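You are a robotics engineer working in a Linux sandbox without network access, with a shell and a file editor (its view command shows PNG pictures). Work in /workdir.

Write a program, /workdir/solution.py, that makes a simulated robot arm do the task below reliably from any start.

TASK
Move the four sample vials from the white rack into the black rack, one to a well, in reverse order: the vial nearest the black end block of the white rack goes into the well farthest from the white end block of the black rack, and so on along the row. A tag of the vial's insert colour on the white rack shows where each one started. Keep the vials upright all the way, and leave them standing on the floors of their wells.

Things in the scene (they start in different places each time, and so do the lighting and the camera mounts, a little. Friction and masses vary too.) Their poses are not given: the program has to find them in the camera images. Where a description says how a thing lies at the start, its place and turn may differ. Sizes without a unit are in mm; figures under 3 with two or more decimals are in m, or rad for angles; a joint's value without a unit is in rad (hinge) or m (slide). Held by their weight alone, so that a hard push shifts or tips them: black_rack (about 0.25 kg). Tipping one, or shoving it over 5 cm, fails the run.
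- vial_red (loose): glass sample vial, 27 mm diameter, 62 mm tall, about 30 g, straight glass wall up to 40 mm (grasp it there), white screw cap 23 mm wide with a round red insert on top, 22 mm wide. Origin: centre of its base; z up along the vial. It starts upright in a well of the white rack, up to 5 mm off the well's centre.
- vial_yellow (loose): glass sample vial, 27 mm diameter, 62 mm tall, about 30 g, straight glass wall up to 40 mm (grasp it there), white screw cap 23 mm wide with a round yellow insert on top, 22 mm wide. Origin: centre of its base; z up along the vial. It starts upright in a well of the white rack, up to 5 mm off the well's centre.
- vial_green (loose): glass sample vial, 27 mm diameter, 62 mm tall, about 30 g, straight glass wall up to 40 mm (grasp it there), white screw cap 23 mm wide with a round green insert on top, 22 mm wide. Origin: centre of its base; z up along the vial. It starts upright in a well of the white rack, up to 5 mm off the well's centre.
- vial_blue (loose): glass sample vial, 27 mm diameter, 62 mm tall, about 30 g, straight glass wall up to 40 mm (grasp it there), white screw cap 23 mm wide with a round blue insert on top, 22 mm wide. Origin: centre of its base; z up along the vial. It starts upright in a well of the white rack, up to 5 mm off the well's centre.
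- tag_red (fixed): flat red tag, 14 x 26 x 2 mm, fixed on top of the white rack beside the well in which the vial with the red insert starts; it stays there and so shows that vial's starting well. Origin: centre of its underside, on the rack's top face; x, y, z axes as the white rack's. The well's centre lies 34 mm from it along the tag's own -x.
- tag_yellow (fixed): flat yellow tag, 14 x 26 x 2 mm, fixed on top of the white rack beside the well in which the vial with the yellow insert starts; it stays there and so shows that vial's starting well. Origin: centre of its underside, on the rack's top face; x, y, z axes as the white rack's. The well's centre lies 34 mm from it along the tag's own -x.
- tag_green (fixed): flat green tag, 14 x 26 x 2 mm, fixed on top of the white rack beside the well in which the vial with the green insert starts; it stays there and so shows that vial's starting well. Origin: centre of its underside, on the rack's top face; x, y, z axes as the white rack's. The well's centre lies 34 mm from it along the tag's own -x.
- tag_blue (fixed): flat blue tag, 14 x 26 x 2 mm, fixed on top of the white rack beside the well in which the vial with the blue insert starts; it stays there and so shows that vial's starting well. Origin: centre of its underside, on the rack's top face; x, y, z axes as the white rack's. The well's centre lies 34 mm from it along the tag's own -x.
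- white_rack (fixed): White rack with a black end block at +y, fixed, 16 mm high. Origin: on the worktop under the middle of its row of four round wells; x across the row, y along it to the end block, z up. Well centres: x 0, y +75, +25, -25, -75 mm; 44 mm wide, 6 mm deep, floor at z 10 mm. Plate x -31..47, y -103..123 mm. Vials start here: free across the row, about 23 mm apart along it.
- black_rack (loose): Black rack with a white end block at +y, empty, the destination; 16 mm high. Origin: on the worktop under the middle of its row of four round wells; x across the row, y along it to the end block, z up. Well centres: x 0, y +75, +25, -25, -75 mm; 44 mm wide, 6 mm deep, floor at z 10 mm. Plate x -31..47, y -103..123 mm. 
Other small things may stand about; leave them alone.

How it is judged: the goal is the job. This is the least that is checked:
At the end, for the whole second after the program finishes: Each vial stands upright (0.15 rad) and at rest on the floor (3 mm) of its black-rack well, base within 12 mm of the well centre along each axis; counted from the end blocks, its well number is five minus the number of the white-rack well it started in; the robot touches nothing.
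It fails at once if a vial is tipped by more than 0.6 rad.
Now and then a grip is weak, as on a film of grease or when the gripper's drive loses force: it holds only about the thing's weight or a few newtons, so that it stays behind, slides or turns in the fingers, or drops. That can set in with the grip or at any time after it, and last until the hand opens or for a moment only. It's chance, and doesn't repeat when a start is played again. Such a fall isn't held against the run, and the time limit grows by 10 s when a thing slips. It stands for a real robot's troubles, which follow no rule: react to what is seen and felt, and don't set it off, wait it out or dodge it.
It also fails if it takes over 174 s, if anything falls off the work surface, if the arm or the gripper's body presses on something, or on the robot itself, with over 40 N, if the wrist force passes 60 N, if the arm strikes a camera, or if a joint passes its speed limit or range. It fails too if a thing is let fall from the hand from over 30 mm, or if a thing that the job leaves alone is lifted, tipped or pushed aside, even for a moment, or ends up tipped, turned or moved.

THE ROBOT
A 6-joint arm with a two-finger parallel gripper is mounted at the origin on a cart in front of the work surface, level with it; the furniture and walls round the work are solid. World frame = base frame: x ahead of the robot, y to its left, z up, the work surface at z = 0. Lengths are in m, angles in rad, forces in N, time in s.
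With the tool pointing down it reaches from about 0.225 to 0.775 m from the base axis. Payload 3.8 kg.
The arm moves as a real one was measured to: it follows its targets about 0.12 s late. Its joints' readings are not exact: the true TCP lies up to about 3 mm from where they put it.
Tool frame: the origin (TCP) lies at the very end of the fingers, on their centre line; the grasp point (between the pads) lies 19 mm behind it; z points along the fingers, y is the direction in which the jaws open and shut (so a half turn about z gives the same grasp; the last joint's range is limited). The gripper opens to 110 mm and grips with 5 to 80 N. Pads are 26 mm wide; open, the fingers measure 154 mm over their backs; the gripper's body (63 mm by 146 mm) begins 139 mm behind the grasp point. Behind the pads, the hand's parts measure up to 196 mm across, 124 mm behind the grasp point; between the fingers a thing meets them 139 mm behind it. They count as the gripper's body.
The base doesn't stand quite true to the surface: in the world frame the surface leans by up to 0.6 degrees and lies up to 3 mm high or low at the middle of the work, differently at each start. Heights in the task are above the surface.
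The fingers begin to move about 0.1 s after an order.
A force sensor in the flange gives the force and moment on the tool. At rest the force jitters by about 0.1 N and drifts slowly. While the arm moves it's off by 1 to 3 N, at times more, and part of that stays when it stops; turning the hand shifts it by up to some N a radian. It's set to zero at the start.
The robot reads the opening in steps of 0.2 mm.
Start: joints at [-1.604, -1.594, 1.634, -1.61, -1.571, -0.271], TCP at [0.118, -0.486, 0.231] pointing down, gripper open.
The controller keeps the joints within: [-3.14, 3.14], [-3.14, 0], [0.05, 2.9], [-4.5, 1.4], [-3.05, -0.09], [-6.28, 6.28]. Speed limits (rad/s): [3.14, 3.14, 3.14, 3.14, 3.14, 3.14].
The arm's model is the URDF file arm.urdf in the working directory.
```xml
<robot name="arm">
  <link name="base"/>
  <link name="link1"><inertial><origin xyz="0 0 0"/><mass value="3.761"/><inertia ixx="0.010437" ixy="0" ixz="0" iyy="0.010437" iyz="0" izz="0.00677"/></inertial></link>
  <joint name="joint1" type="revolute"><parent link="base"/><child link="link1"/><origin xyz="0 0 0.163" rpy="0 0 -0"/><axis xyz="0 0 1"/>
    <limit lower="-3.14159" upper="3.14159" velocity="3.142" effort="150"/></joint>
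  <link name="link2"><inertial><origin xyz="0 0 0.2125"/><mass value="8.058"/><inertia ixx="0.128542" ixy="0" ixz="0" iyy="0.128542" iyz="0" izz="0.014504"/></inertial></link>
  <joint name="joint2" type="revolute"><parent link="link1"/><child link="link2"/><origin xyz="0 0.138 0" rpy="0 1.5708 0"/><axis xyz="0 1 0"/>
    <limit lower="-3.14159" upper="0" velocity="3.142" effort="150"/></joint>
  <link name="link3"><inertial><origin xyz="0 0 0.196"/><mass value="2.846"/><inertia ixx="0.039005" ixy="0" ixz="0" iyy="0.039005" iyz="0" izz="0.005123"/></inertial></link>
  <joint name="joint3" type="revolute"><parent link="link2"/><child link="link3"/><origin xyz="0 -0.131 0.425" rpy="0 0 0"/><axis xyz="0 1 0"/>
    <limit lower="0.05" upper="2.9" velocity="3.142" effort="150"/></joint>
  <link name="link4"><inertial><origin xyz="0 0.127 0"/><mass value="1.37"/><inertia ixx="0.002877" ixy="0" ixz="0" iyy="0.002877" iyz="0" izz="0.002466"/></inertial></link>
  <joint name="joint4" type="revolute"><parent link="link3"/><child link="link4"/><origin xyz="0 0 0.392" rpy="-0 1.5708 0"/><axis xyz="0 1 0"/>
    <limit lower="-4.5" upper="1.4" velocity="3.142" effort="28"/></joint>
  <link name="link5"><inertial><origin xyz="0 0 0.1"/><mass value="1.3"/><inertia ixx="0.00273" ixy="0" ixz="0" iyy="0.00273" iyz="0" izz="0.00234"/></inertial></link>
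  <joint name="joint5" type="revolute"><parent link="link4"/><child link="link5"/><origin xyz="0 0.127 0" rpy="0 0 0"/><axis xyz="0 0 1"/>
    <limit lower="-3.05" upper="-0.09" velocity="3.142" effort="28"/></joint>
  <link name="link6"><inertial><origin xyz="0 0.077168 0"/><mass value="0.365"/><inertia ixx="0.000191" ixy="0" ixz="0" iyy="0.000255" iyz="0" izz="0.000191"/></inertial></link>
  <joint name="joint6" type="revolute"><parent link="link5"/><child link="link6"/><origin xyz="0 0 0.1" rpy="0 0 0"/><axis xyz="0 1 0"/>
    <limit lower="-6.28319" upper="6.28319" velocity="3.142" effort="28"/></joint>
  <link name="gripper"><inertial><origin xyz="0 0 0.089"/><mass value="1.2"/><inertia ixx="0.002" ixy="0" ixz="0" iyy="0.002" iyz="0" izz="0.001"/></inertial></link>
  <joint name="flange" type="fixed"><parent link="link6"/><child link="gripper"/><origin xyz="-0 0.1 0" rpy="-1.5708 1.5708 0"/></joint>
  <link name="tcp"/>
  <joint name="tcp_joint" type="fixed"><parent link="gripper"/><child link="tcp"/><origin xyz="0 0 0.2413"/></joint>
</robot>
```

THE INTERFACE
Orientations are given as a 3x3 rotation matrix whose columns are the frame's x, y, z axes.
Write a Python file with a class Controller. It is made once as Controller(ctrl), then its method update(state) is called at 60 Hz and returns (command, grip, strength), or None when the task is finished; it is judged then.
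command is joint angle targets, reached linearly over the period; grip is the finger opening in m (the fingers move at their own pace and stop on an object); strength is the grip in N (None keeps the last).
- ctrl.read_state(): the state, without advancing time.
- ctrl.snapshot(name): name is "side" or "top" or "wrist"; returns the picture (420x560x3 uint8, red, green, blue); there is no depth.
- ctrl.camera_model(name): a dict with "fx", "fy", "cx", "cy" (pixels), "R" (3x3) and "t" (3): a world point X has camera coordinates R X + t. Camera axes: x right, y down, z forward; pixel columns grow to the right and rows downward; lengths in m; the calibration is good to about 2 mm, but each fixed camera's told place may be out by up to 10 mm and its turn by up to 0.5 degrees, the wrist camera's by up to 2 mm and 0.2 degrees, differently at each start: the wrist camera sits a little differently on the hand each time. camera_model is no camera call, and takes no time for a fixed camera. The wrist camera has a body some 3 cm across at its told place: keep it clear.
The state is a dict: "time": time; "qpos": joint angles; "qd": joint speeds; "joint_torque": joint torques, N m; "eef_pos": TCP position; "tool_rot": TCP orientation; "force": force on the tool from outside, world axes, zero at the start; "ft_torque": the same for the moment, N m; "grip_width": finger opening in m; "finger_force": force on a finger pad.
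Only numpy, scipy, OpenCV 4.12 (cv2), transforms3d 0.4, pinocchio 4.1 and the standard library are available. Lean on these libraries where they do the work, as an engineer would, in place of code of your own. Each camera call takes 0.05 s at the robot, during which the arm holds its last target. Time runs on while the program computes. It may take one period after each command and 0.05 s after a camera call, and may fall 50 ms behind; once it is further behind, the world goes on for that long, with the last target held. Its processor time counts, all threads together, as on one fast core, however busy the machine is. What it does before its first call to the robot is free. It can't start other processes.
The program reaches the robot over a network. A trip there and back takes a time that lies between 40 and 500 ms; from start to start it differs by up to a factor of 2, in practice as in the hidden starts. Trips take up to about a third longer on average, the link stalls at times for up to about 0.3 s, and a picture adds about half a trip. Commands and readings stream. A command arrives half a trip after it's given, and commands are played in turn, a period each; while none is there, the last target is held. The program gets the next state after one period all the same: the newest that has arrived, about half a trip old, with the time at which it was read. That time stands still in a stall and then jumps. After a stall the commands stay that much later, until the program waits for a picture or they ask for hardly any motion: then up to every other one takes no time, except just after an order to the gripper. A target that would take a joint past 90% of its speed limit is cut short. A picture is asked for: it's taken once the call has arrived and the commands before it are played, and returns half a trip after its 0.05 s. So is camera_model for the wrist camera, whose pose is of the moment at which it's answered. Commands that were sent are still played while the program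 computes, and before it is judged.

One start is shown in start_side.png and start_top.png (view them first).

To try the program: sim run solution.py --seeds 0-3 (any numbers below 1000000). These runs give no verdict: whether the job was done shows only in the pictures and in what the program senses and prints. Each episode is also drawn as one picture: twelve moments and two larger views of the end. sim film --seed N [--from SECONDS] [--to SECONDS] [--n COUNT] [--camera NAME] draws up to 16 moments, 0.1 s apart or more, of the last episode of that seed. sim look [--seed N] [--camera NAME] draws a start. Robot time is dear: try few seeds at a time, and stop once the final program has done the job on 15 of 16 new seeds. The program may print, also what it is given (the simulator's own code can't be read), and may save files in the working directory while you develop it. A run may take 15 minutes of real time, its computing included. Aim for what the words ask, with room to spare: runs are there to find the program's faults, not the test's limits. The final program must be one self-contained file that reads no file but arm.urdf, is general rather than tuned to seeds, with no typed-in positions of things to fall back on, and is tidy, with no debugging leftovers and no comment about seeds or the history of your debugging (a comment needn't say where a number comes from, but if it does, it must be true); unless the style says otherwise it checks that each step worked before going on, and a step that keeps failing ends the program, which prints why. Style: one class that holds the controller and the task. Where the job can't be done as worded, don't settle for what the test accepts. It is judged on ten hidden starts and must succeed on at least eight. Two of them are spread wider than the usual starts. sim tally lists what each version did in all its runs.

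View /workdir/start_side.png

View /workdir/start_top.png

```bash
cd /workdir; ls -la; sim --help; nproc; python3 -c "import cv2, pinocchio; print(cv2.__version__)"
```

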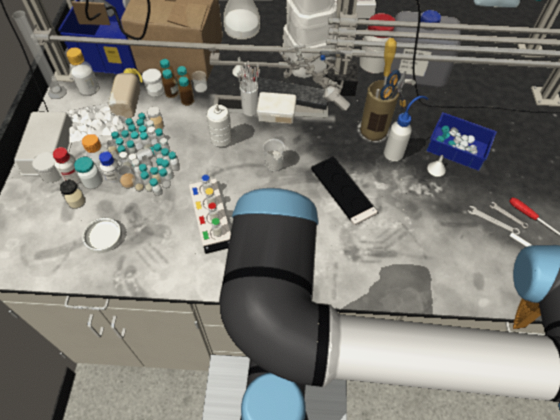

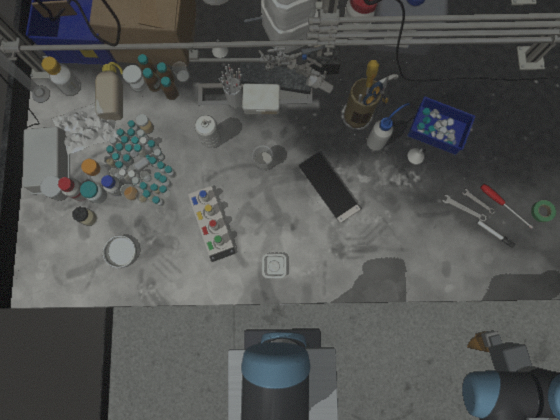

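```text
total 700
drwxr-xr-x  3 agent agent   4096 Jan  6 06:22 .
drwxr-xr-x 23 root  root    4096 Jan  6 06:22 ..
-rw-r--r--  1 agent agent   2853 Jan  1  1970 arm.urdf
drwxr-xr-x  2 agent agent   4096 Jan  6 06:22 pics
-rw-r--r--  1 agent agent 343972 Jan  1  1970 start_side.png
-rw-r--r--  1 agent agent 354651 Jan  1  1970 start_top.png
usage: sim [-h] {run,look,film,tally} ...

positional arguments:
  {run,look,film,tally}

options:
  -h, --help            show this help message and exit
4
4.12.0
```

```bash
cd /workdir; for c in run look film tally; do sim $c --help; done; ls pics; for s in 1 2 3 4 5 6; do sim look --seed $s --camera top; done; sim look --seed 1 --camera wrist; ls pics
```

```text
usage: sim run [-h] [--seeds SEEDS] [--film] program

positional arguments:
  program

options:
  -h, --help     show this help message and exit
  --seeds SEEDS
  --film
usage: sim look [-h] [--seed SEED] [--camera CAMERA]

options:
  -h, --help       show this help message and exit
  --seed SEED
  --camera CAMERA
usage: sim film [-h] [--seed SEED] [--from START] [--to STOP] [--n N]
                [--camera CAMERA]

options:
  -h, --help       show this help message and exit
  --seed SEED
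  --from START
  --to STOP
  --n N
  --camera CAMERA
usage: sim tally [-h] [program]

positional arguments:
  program

options:
  -h, --help  show this help message and exit
picture: /workdir/pics/look_1.png
picture: /workdir/pics/look_2.png
picture: /workdir/pics/look_3.png
picture: /workdir/pics/look_4.png
picture: /workdir/pics/look_5.png
picture: /workdir/pics/look_6.png
picture: /workdir/pics/look_7.png
look_1.png
look_2.png
look_3.png
look_4.png
look_5.png
look_6.png
look_7.png
```

```bash
cd /workdir; python3 -c "
import cv2,numpy as np
ims=[cv2.imread(f'pics/look_{i}.png') for i in range(1,8)]
print([i.shape for i in ims])
cv2.imwrite('m.png',np.vstack([np.hstack(ims[0:3]),np.hstack(ims[3:6])]))
"
```

View /workdir/m.png

View /workdir/pics/look_7.png

```text
[(420, 560, 3), (420, 560, 3), (420, 560, 3), (420, 560, 3), (420, 560, 3), (420, 560, 3), (420, 560, 3)]
```

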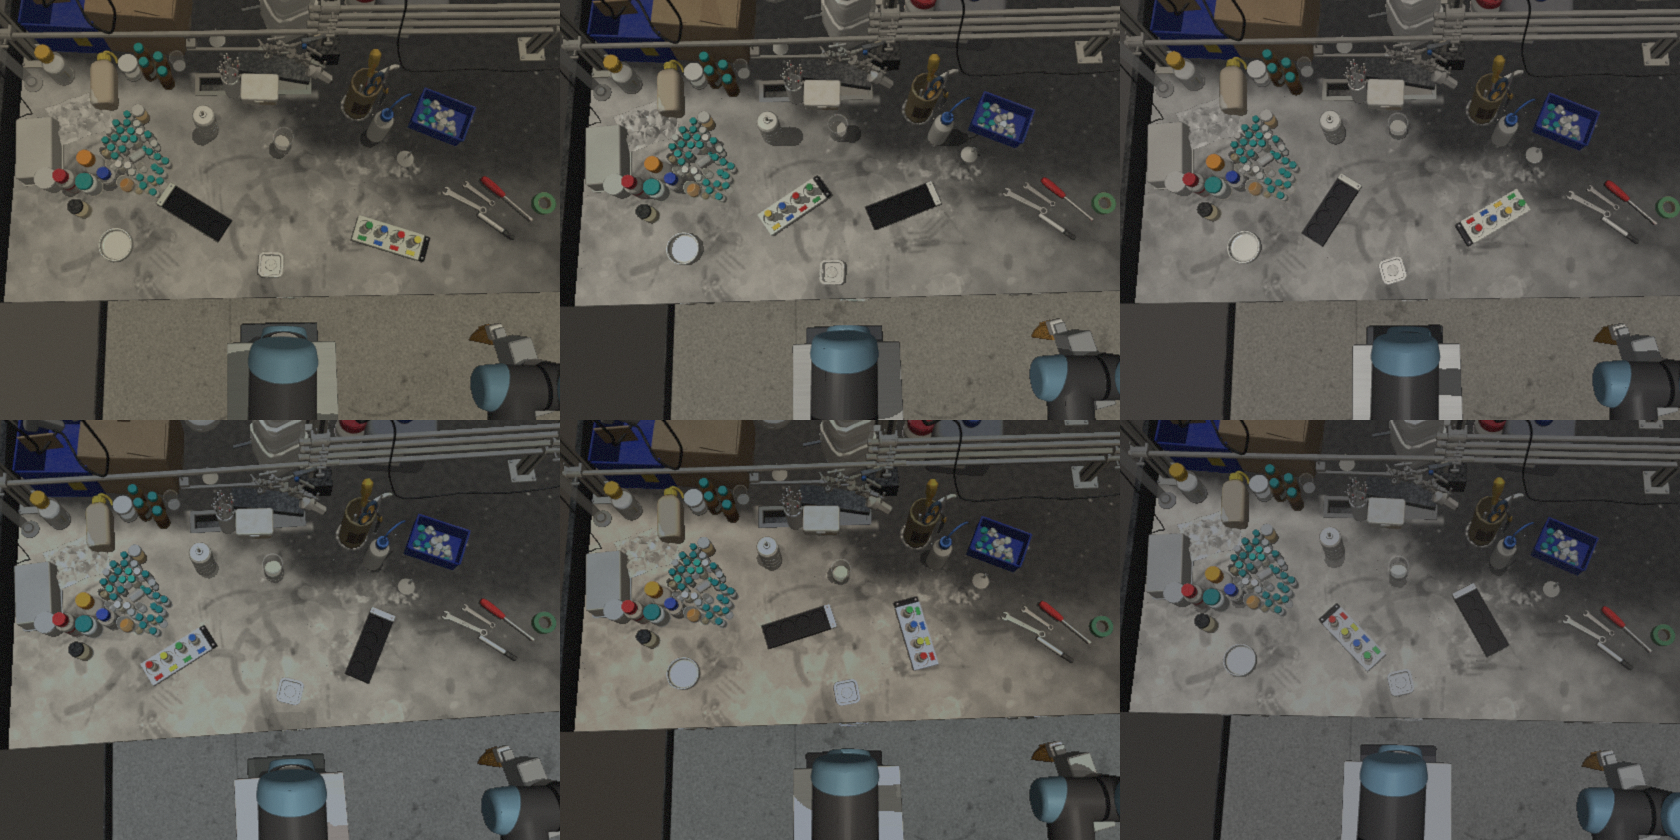

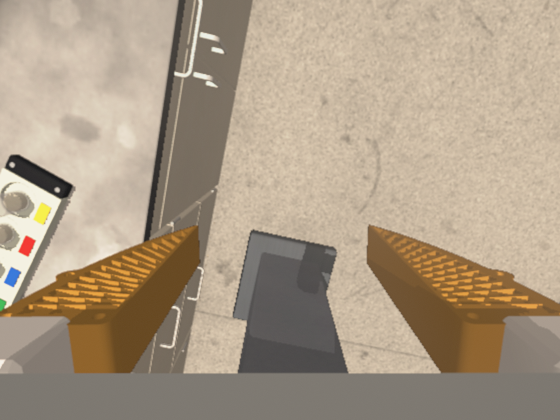

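```bash
cd /workdir; mkdir -p dev; cat > dev/probe0.py <<'E'
import numpy as np, cv2, time, pickle
np.set_printoptions(precision=4,suppress=True)
class Controller:
    def __init__(s,ctrl):
        s.c=ctrl; s.n=0
        st=ctrl.read_state(); print(st)
        for n in ('top','side','wrist'):
            m=ctrl.camera_model(n); print(n,m, 'pos',-np.array(m['R']).T@m['t'])
            print(ctrl.read_state()['time'])
        R=np.array(st['tool_rot']);p=np.array(st['eef_pos'])
        print('cam in tool',R.T@(-np.array(m['R']).T@m['t']-p), R.T@np.array(m['R']).T)
        s.q=np.array(st['qpos'])
    def update(s,st):
        s.n+=1
        if s.n<5: print(st['time'])
        if s.n==5:
            s.c.snapshot('top'); print('after snap',s.c.read_state()['time'])
        if s.n>10: print(st['time']);return None
        return s.q,0.11,20
E
sim run dev/probe0.py --seeds 1; for s in $(seq 10 33); do sim look --seed $s --camera top >/dev/null; done; ls pics
```

```text
seed 1: ran (2.12 s)
  peaks (forces smoothed over 0.04 s; joint_speed as a share of its limit): {'wrist_N': 0.02, 'joint_speed': 0.0}
  printed:
    {'time': 0.0, 'qpos': array([-1.6043, -1.5943,  1.6338, -1.6103, -1.5708, -0.2713]), 'qd': array([-0.0008,  0.0001, -0.0004, -0.0007,  0.0026,  0.0017]), 'joint_torque': array([  0.2337, -23.4514, -24.5428,  -2.8221,   0.0282,   0.0189]), 'eef_pos': array([ 0.1178, -0.4859,  0.2311]), 'tool_rot': array([[-0.2356,  0.9719,  0.    ],
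           [ 0.9719,  0.2356, -0.    ],
           [-0.    ,  0.    , -1.    ]]), 'force': array([0., 0., 0.]), 'ft_torque': array([0.0112, 0.0075, 0.0042]), 'finger_force': 0.0, 'grip_width': 0.11044000000000001}
    top {'fx': 466.41727093081414, 'fy': 466.41727093081414, 'cx': 277.72383054451427, 'cy': 217.7075465847703, 'R': array([[-0.0189, -0.9998,  0.0009],
           [-0.9862,  0.0185, -0.1648],
           [ 0.1647, -0.004 , -0.9863]]), 't': array([0.0247, 0.5055, 1.3441])} pos [0.2775 0.0208 1.409 ]
    0.0
    side {'fx': 494.3290178252173, 'fy': 494.3290178252173, 'cx': 281.3049555133252, 'cy': 202.69628853998066, 'R': array([[-0.0021, -1.    , -0.0028],
           [-0.8554,  0.0032, -0.5179],
           [ 0.5179,  0.0013, -0.8554]]), 't': array([-0.0135,  0.4603,  1.0929])} pos [-0.1724 -0.0164  1.1732]
    0.0
    wrist {'fx': 350.506510414284, 'fy': 350.506510414284, 'cx': 280.08690565234616, 'cy': 209.86821528364763, 'R': array([[-0.9721, -0.2348,  0.0004],
           [-0.2295,  0.9505,  0.2097],
           [-0.0496,  0.2037, -0.9778]]), 't': array([0.003 , 0.4608, 0.562 ])} pos [ 0.1365 -0.5518  0.4529]
    0.1
    cam in tool [-0.0684  0.0027 -0.2218] [[ 0.0008  0.9778  0.2097]
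     [-1.      0.0009 -0.0002]
     [-0.0004 -0.2097  0.9778]]
    0.1
    0.1167
    0.1333
    0.15
    after snap 0.5083
    0.625
seed 1 drawn, picture: /workdir/pics/film_1_1.png
1 run
film_1_1.png
look_1.png
look_10.png
look_11.png
look_12.png
look_13.png
look_14.png
look_15.png
look_16.png
look_17.png
look_18.png
look_19.png
look_2.png
look_20.png
look_21.png
look_22.png
look_23.png
look_24.png
look_25.png
look_26.png
look_27.png
look_28.png
look_29.png
look_3.png
look_30.png
look_31.png
look_4.png
look_5.png
look_6.png
look_7.png
look_8.png
look_9.png
```

```bash
cd /workdir; python3 -c "
import cv2,numpy as np
ims=[cv2.imread(f'pics/look_{i}.png')[60:330,60:500] for i in range(8,32)]
cv2.imwrite('m.png',np.vstack([np.hstack(ims[4*i:4*i+4]) for i in range(6)]))
"
```

View /workdir/m.png

View /workdir/pics/film_1_1.png

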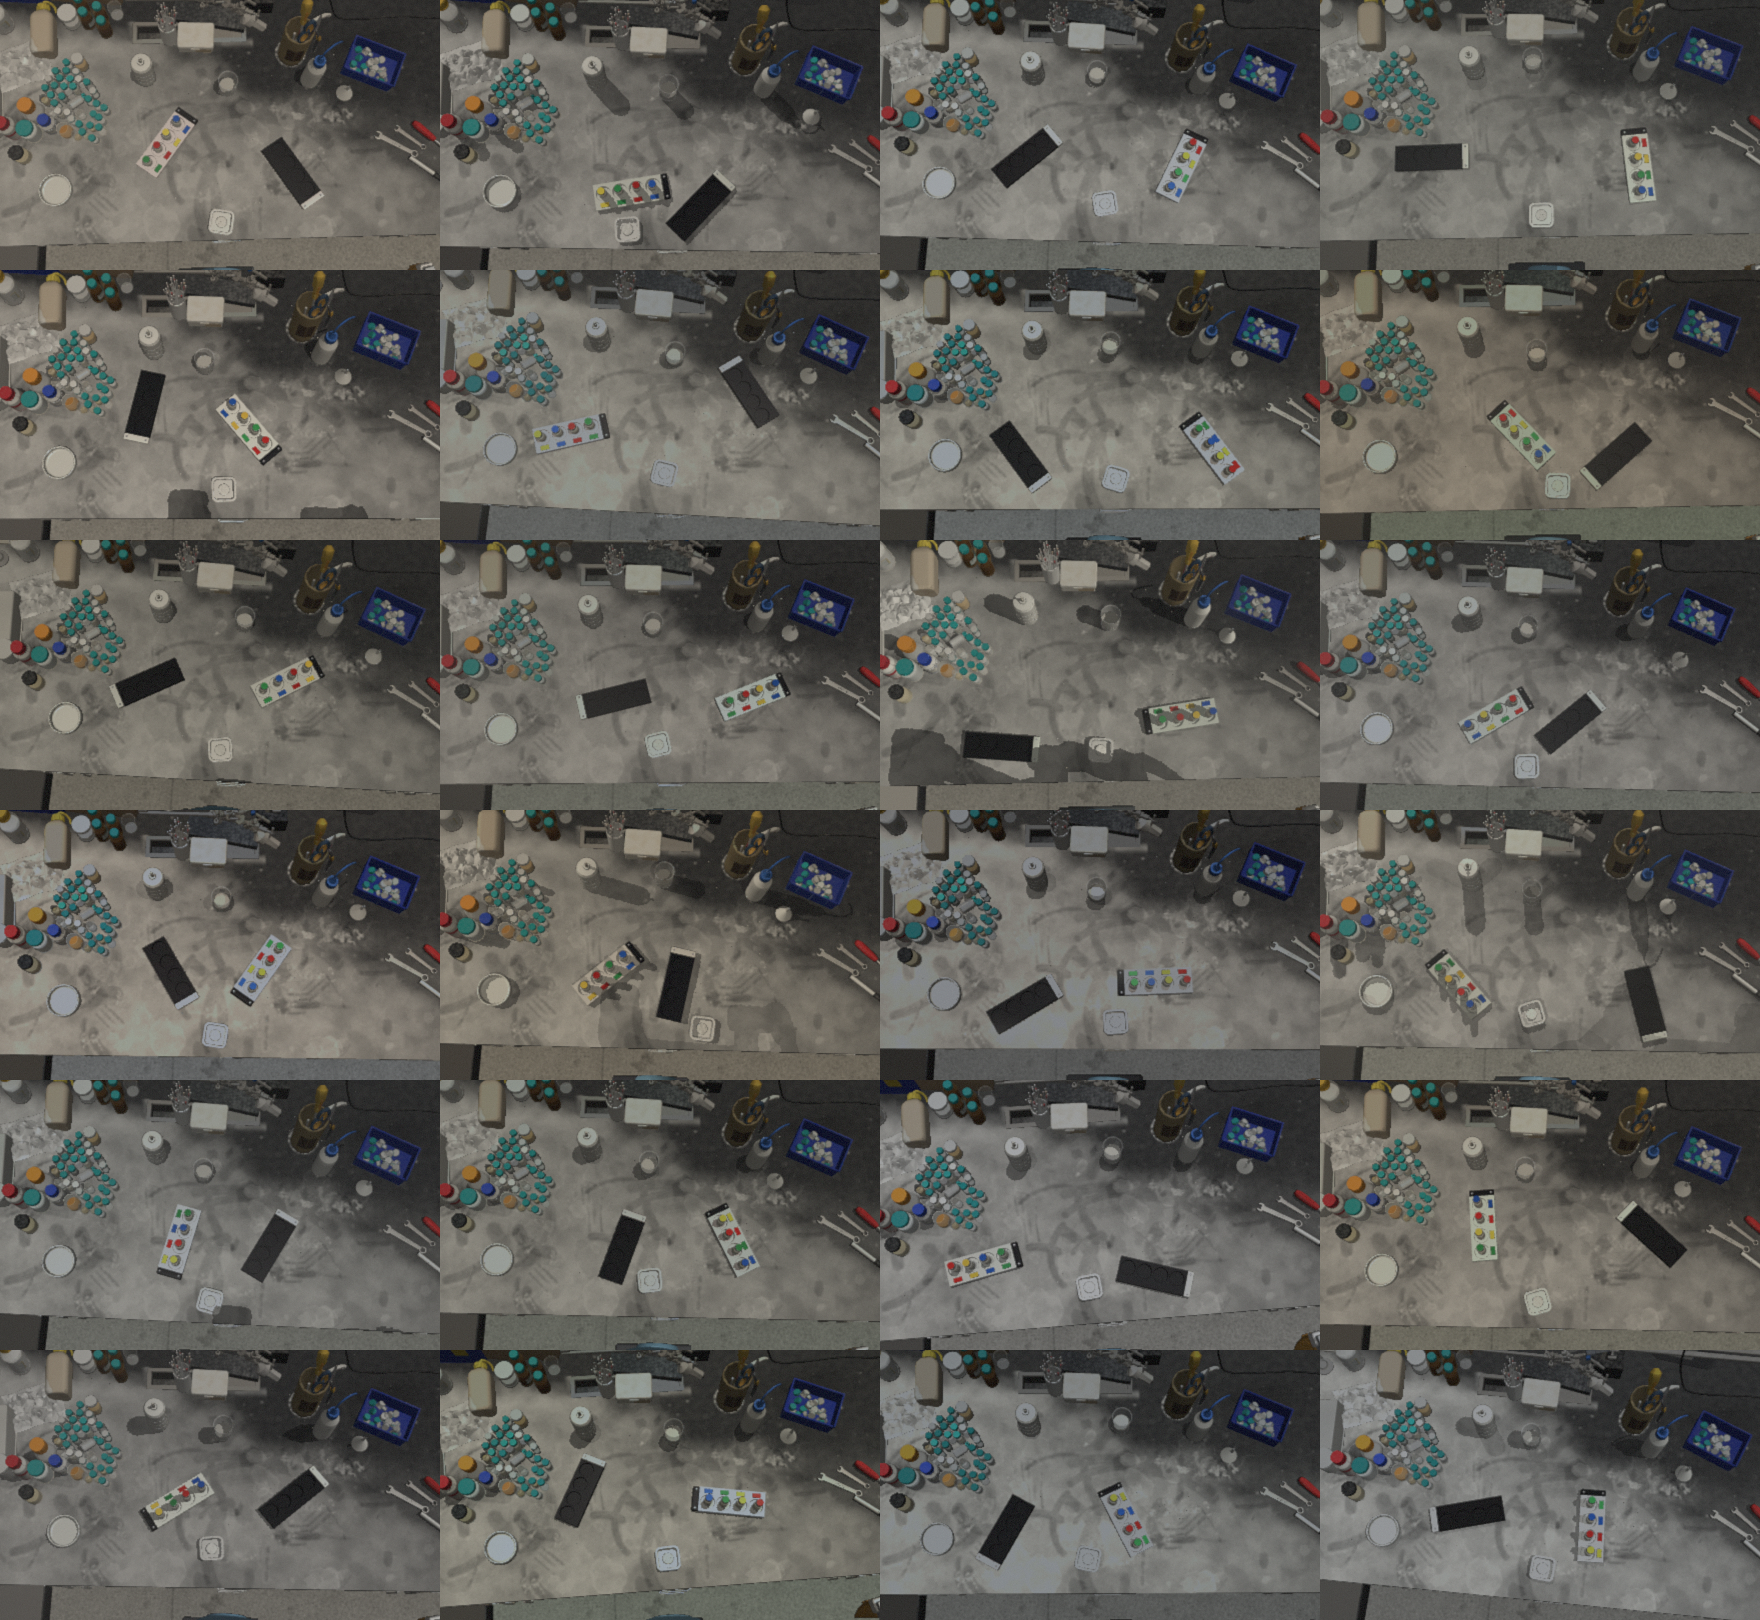

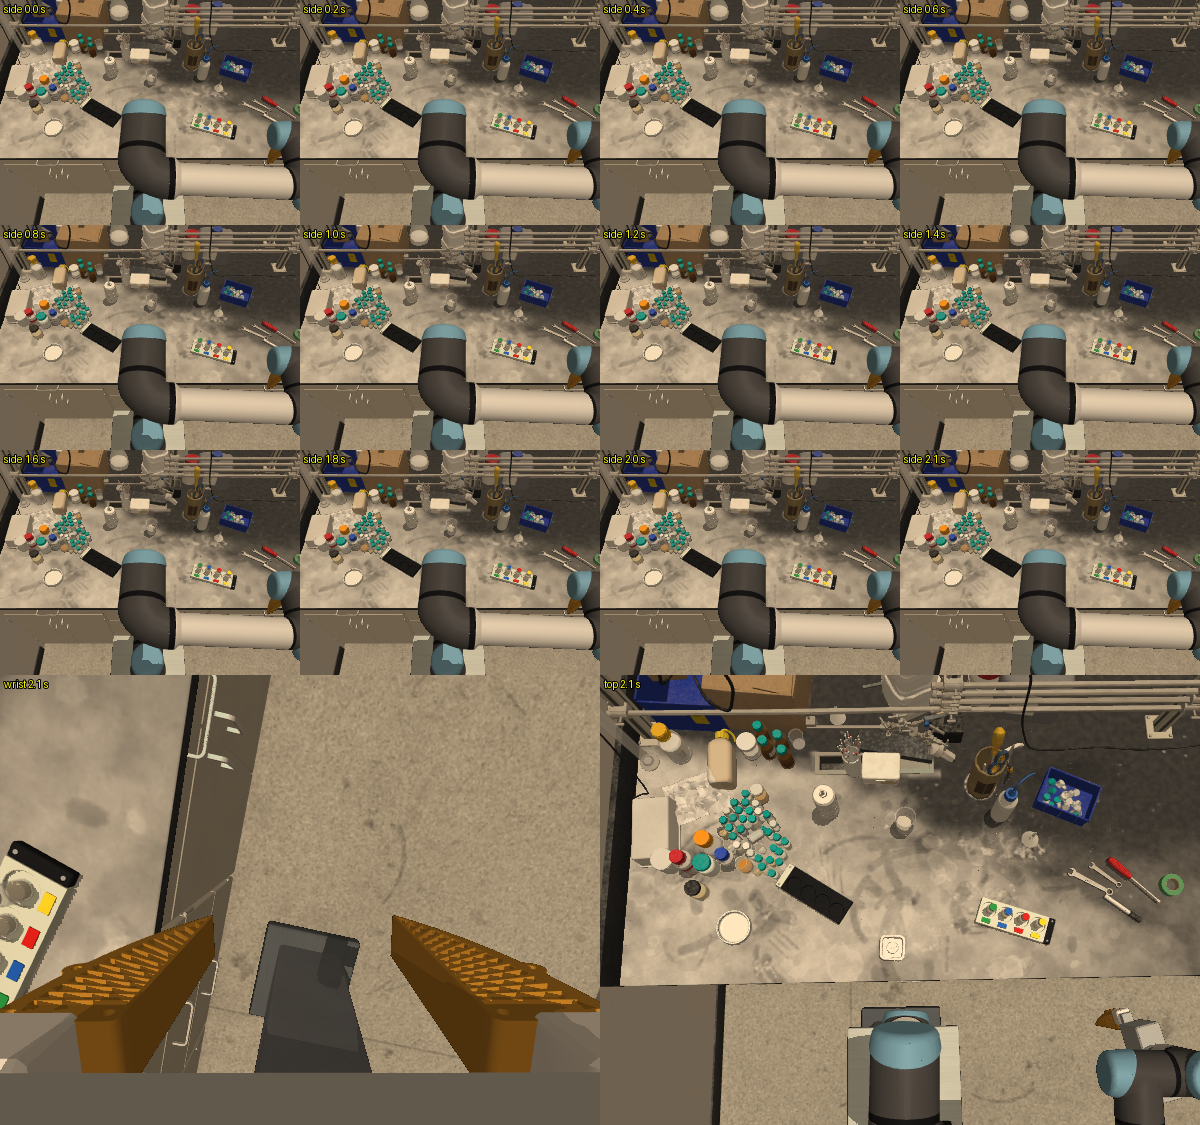

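```bash
cd /workdir; cat > dev/top.py <<'E'
import numpy as np, cv2, time, glob
CAM={'fx': 466.4, 'fy': 466.4, 'cx': 277.7, 'cy': 217.7, 'R': np.array([[-0.0189, -0.9998,  0.0009],[-0.9862,  0.0185, -0.1648],[ 0.1647, -0.004 , -0.9863]]), 't': np.array([0.0247, 0.5055, 1.3441])}
def project(cam,P):
    c=P@cam['R'].T+cam['t']; return c[...,:2]/c[...,2:]*[cam['fx'],cam['fy']]+[cam['cx'],cam['cy']]
RES=.003
def chroma(img):
    f=img.astype(np.float32); f=f/np.median(f.reshape(-1,3),axis=0)
    return (f.max(-1)-f.min(-1))/(f.max(-1)+.2)
def search(img,cam):
    xs=np.arange(0.05,0.95,RES); ys=np.arange(-.75,.75,RES)
    X,Y=np.meshgrid(xs,ys,indexing='ij')
    uv=project(cam,np.dstack([X,Y,np.full_like(X,.016)])).astype(np.float32)
    plan=cv2.remap(img,uv,None,cv2.INTER_LINEAR,borderMode=cv2.BORDER_REPLICATE)
    gray=np.log(plan.astype(np.float32).max(2)+10); ch=chroma(plan)
    n=50; g=np.arange(-n,n+1)*RES; A,B=np.meshgrid(g,g,indexing='ij')
    def ncc(f,t,m):
        r=cv2.matchTemplate(f,t.astype(np.float32),cv2.TM_CCOEFF_NORMED,mask=m.astype(np.float32))
        return np.nan_to_num(r,nan=0,posinf=0,neginf=0)
    out={'white':[],'black':[]}
    yaws=np.radians(np.arange(0,360,6))
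    for a in yaws:
        x=np.cos(a)*A+np.sin(a)*B; y=-np.sin(a)*A+np.cos(a)*B
        def box(x0,x1,y0,y1): return (x>=x0)&(x<=x1)&(y>=y0)&(y<=y1)
        plate=box(-.031,.047,-.103,.123); block=box(-.031,.047,.103,.123); near=box(-.043,.059,-.115,.135)
        tags=sum(box(.027,.041,w-.013,w+.013) for w in (.075,.025,-.025,-.075))>0
        vials=box(-.02,.02,-.095,.095)
        out['black'].append(ncc(gray,np.where(block,1,np.where(plate,0,.75)),near))
        out['white'].append((ncc(gray,np.where(block,0,np.where(plate,1,.75)),near&~vials&~tags)+ncc(ch,tags,near&~vials))/2)
    res={}
    for k,v in out.items():
        v=np.array(v); best=v.max(0); c=[]
        for _ in range(2):
            i,j=np.unravel_index(best.argmax(),best.shape)
            c.append((xs[i+n],ys[j+n],yaws[v[:,i,j].argmax()],best[i,j]))
            best[max(i-25,0):i+25,max(j-25,0):j+25]=-1
        i,j=np.unravel_index(v.max(0).argmax(),best.shape); a=v[:,i,j].argmax()
        c.append(v[(a+30)%60,max(i-15,0):i+15,max(j-15,0):j+15].max())
        res[k]=c
    return res
if __name__=='__main__':
    ims=[]
    for i in [1,2,3,4,5,6]+list(range(8,32)):
        im=cv2.imread(f'pics/look_{i}.png'); t=time.process_time(); r=search(im[...,::-1].copy(),CAM)
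        print(i,round(time.process_time()-t,2),*[ (k,np.round(c[0],2).tolist(),round(float(c[1][3]),2),round(float(c[2]),2)) for k,c in r.items()])
        for k,c in r.items():
            x,y,a,_=c[0]; R=np.array([[np.cos(a),-np.sin(a)],[np.sin(a),np.cos(a)]])
            P=np.array([[-.031,.103],[-.031,-.103],[.047,-.103],[.047,.103]])@R.T+[x,y]
            cv2.polylines(im,[np.round(project(CAM,np.c_[P,[.016]*4])).astype(np.int32)],False,(0,255,255) if k=='black' else (255,0,255))
        ims.append(im[110:310,110:460])
    cv2.imwrite('m.png',np.vstack([np.hstack(ims[5*i:5*i+5]) for i in range(6)]))
E
python3 dev/top.py
```

View /workdir/m.png

```text
1 6.99 ('white', [0.46, -0.32, 2.83, 0.87], 0.52, 0.37) ('black', [0.52, 0.27, 5.76, 0.92], 0.64, 0.91)
2 7.82 ('white', [0.56, 0.16, 3.77, 0.76], 0.41, 0.34) ('black', [0.55, -0.17, 3.46, 0.91], 0.62, 0.9)
3 7.82 ('white', [0.51, -0.28, 0.52, 0.88], 0.56, 0.52) ('black', [0.54, 0.23, 4.19, 0.9], 0.62, 0.89)
4 6.79 ('white', [0.47, 0.33, 3.67, 0.81], 0.49, 0.44) ('black', [0.48, -0.25, 4.29, 0.95], 0.61, 0.94)
5 7.92 ('white', [0.51, -0.22, 4.92, 0.74], 0.5, 0.38) ('black', [0.55, 0.14, 3.46, 0.92], 0.58, 0.91)
6 6.83 ('white', [0.5, 0.15, 5.45, 0.8], 0.43, 0.33) ('black', [0.55, -0.23, 5.24, 0.89], 0.61, 0.89)
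8 7.52 ('white', [0.56, 0.18, 4.08, 0.87], 0.43, 0.43) ('black', [0.48, -0.21, 2.2, 0.91], 0.63, 0.89)
9 5.1 ('white', [0.42, 0.11, 3.25, 0.79], 0.44, 0.34) ('black', [0.37, -0.1, 3.87, 0.9], 0.64, 0.89)
10 5.07 ('white', [0.48, -0.23, 4.19, 0.78], 0.47, 0.33) ('black', [0.52, 0.24, 3.77, 0.91], 0.59, 0.89)
11 5.5 ('white', [0.48, -0.28, 4.82, 0.85], 0.51, 0.39) ('black', [0.52, 0.35, 3.14, 0.94], 0.66, 0.91)
12 5.08 ('white', [0.52, -0.08, 2.2, 0.81], 0.51, 0.51) ('black', [0.59, 0.23, 1.36, 0.93], 0.67, 0.91)
13 4.53 ('white', [0.51, 0.29, 3.35, 0.86], 0.51, 0.52) ('black', [0.61, -0.28, 2.09, 0.85], 0.62, 0.8)
14 5.16 ('white', [0.43, -0.33, 5.34, 0.79], 0.43, 0.35) ('black', [0.44, 0.25, 2.2, 0.92], 0.58, 0.91)
15 5.19 ('white', [0.48, 0.07, 5.45, 0.87], 0.43, 0.34) ('black', [0.42, -0.23, 0.73, 0.93], 0.57, 0.91)
16 4.87 ('white', [0.56, -0.19, 3.56, 0.81], 0.56, 0.42) ('black', [0.56, 0.22, 0.42, 0.92], 0.65, 0.91)
17 5.49 ('white', [0.52, -0.26, 3.46, 0.76], 0.44, 0.3) ('black', [0.5, 0.14, 0.21, 0.93], 0.6, 0.89)
18 4.92 ('white', [0.44, -0.24, 0.1, 0.78], 0.46, 0.33) ('black', [0.38, 0.32, 3.04, 0.91], 0.63, 0.9)
19 4.95 ('white', [0.46, 0.16, 3.67, 0.85], 0.55, 0.36) ('black', [0.44, -0.07, 3.77, 0.92], 0.64, 0.91)
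20 5.16 ('white', [0.51, -0.13, 0.94, 0.85], 0.57, 0.5) ('black', [0.52, 0.16, 2.09, 0.91], 0.59, 0.9)
21 4.53 ('white', [0.5, 0.18, 3.77, 0.79], 0.45, 0.32) ('black', [0.45, -0.03, 4.5, 0.9], 0.7, 0.89)
22 4.48 ('white', [0.46, -0.16, 0.0, 0.84], 0.46, 0.35) ('black', [0.4, 0.24, 0.52, 0.95], 0.62, 0.94)
23 4.09 ('white', [0.46, 0.26, 5.45, 0.82], 0.48, 0.34) ('black', [0.41, -0.31, 1.78, 0.92], 0.66, 0.91)
24 3.9 ('white', [0.51, 0.12, 1.26, 0.87], 0.44, 0.47) ('black', [0.47, -0.14, 1.05, 0.9], 0.61, 0.9)
25 3.78 ('white', [0.49, -0.21, 5.13, 0.8], 0.45, 0.4) ('black', [0.48, 0.14, 4.4, 0.9], 0.66, 0.9)
26 3.9 ('white', [0.45, 0.37, 3.35, 0.81], 0.47, 0.4) ('black', [0.4, -0.14, 2.93, 0.92], 0.59, 0.92)
27 3.85 ('white', [0.54, 0.19, 4.82, 0.76], 0.43, 0.32) ('black', [0.5, -0.33, 5.55, 0.9], 0.61, 0.88)
28 4.02 ('white', [0.53, 0.13, 0.52, 0.83], 0.43, 0.44) ('black', [0.54, -0.2, 3.77, 0.93], 0.62, 0.92)
29 3.92 ('white', [0.52, -0.21, 6.18, 0.78], 0.44, 0.43) ('black', [0.56, 0.26, 4.29, 0.95], 0.57, 0.94)
30 3.6 ('white', [0.46, -0.06, 5.13, 0.83], 0.48, 0.37) ('black', [0.46, 0.3, 4.19, 0.94], 0.64, 0.94)
31 3.49 ('white', [0.45, -0.14, 4.61, 0.83], 0.46, 0.37) ('black', [0.49, 0.22, 0.1, 0.9], 0.65, 0.9)
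```

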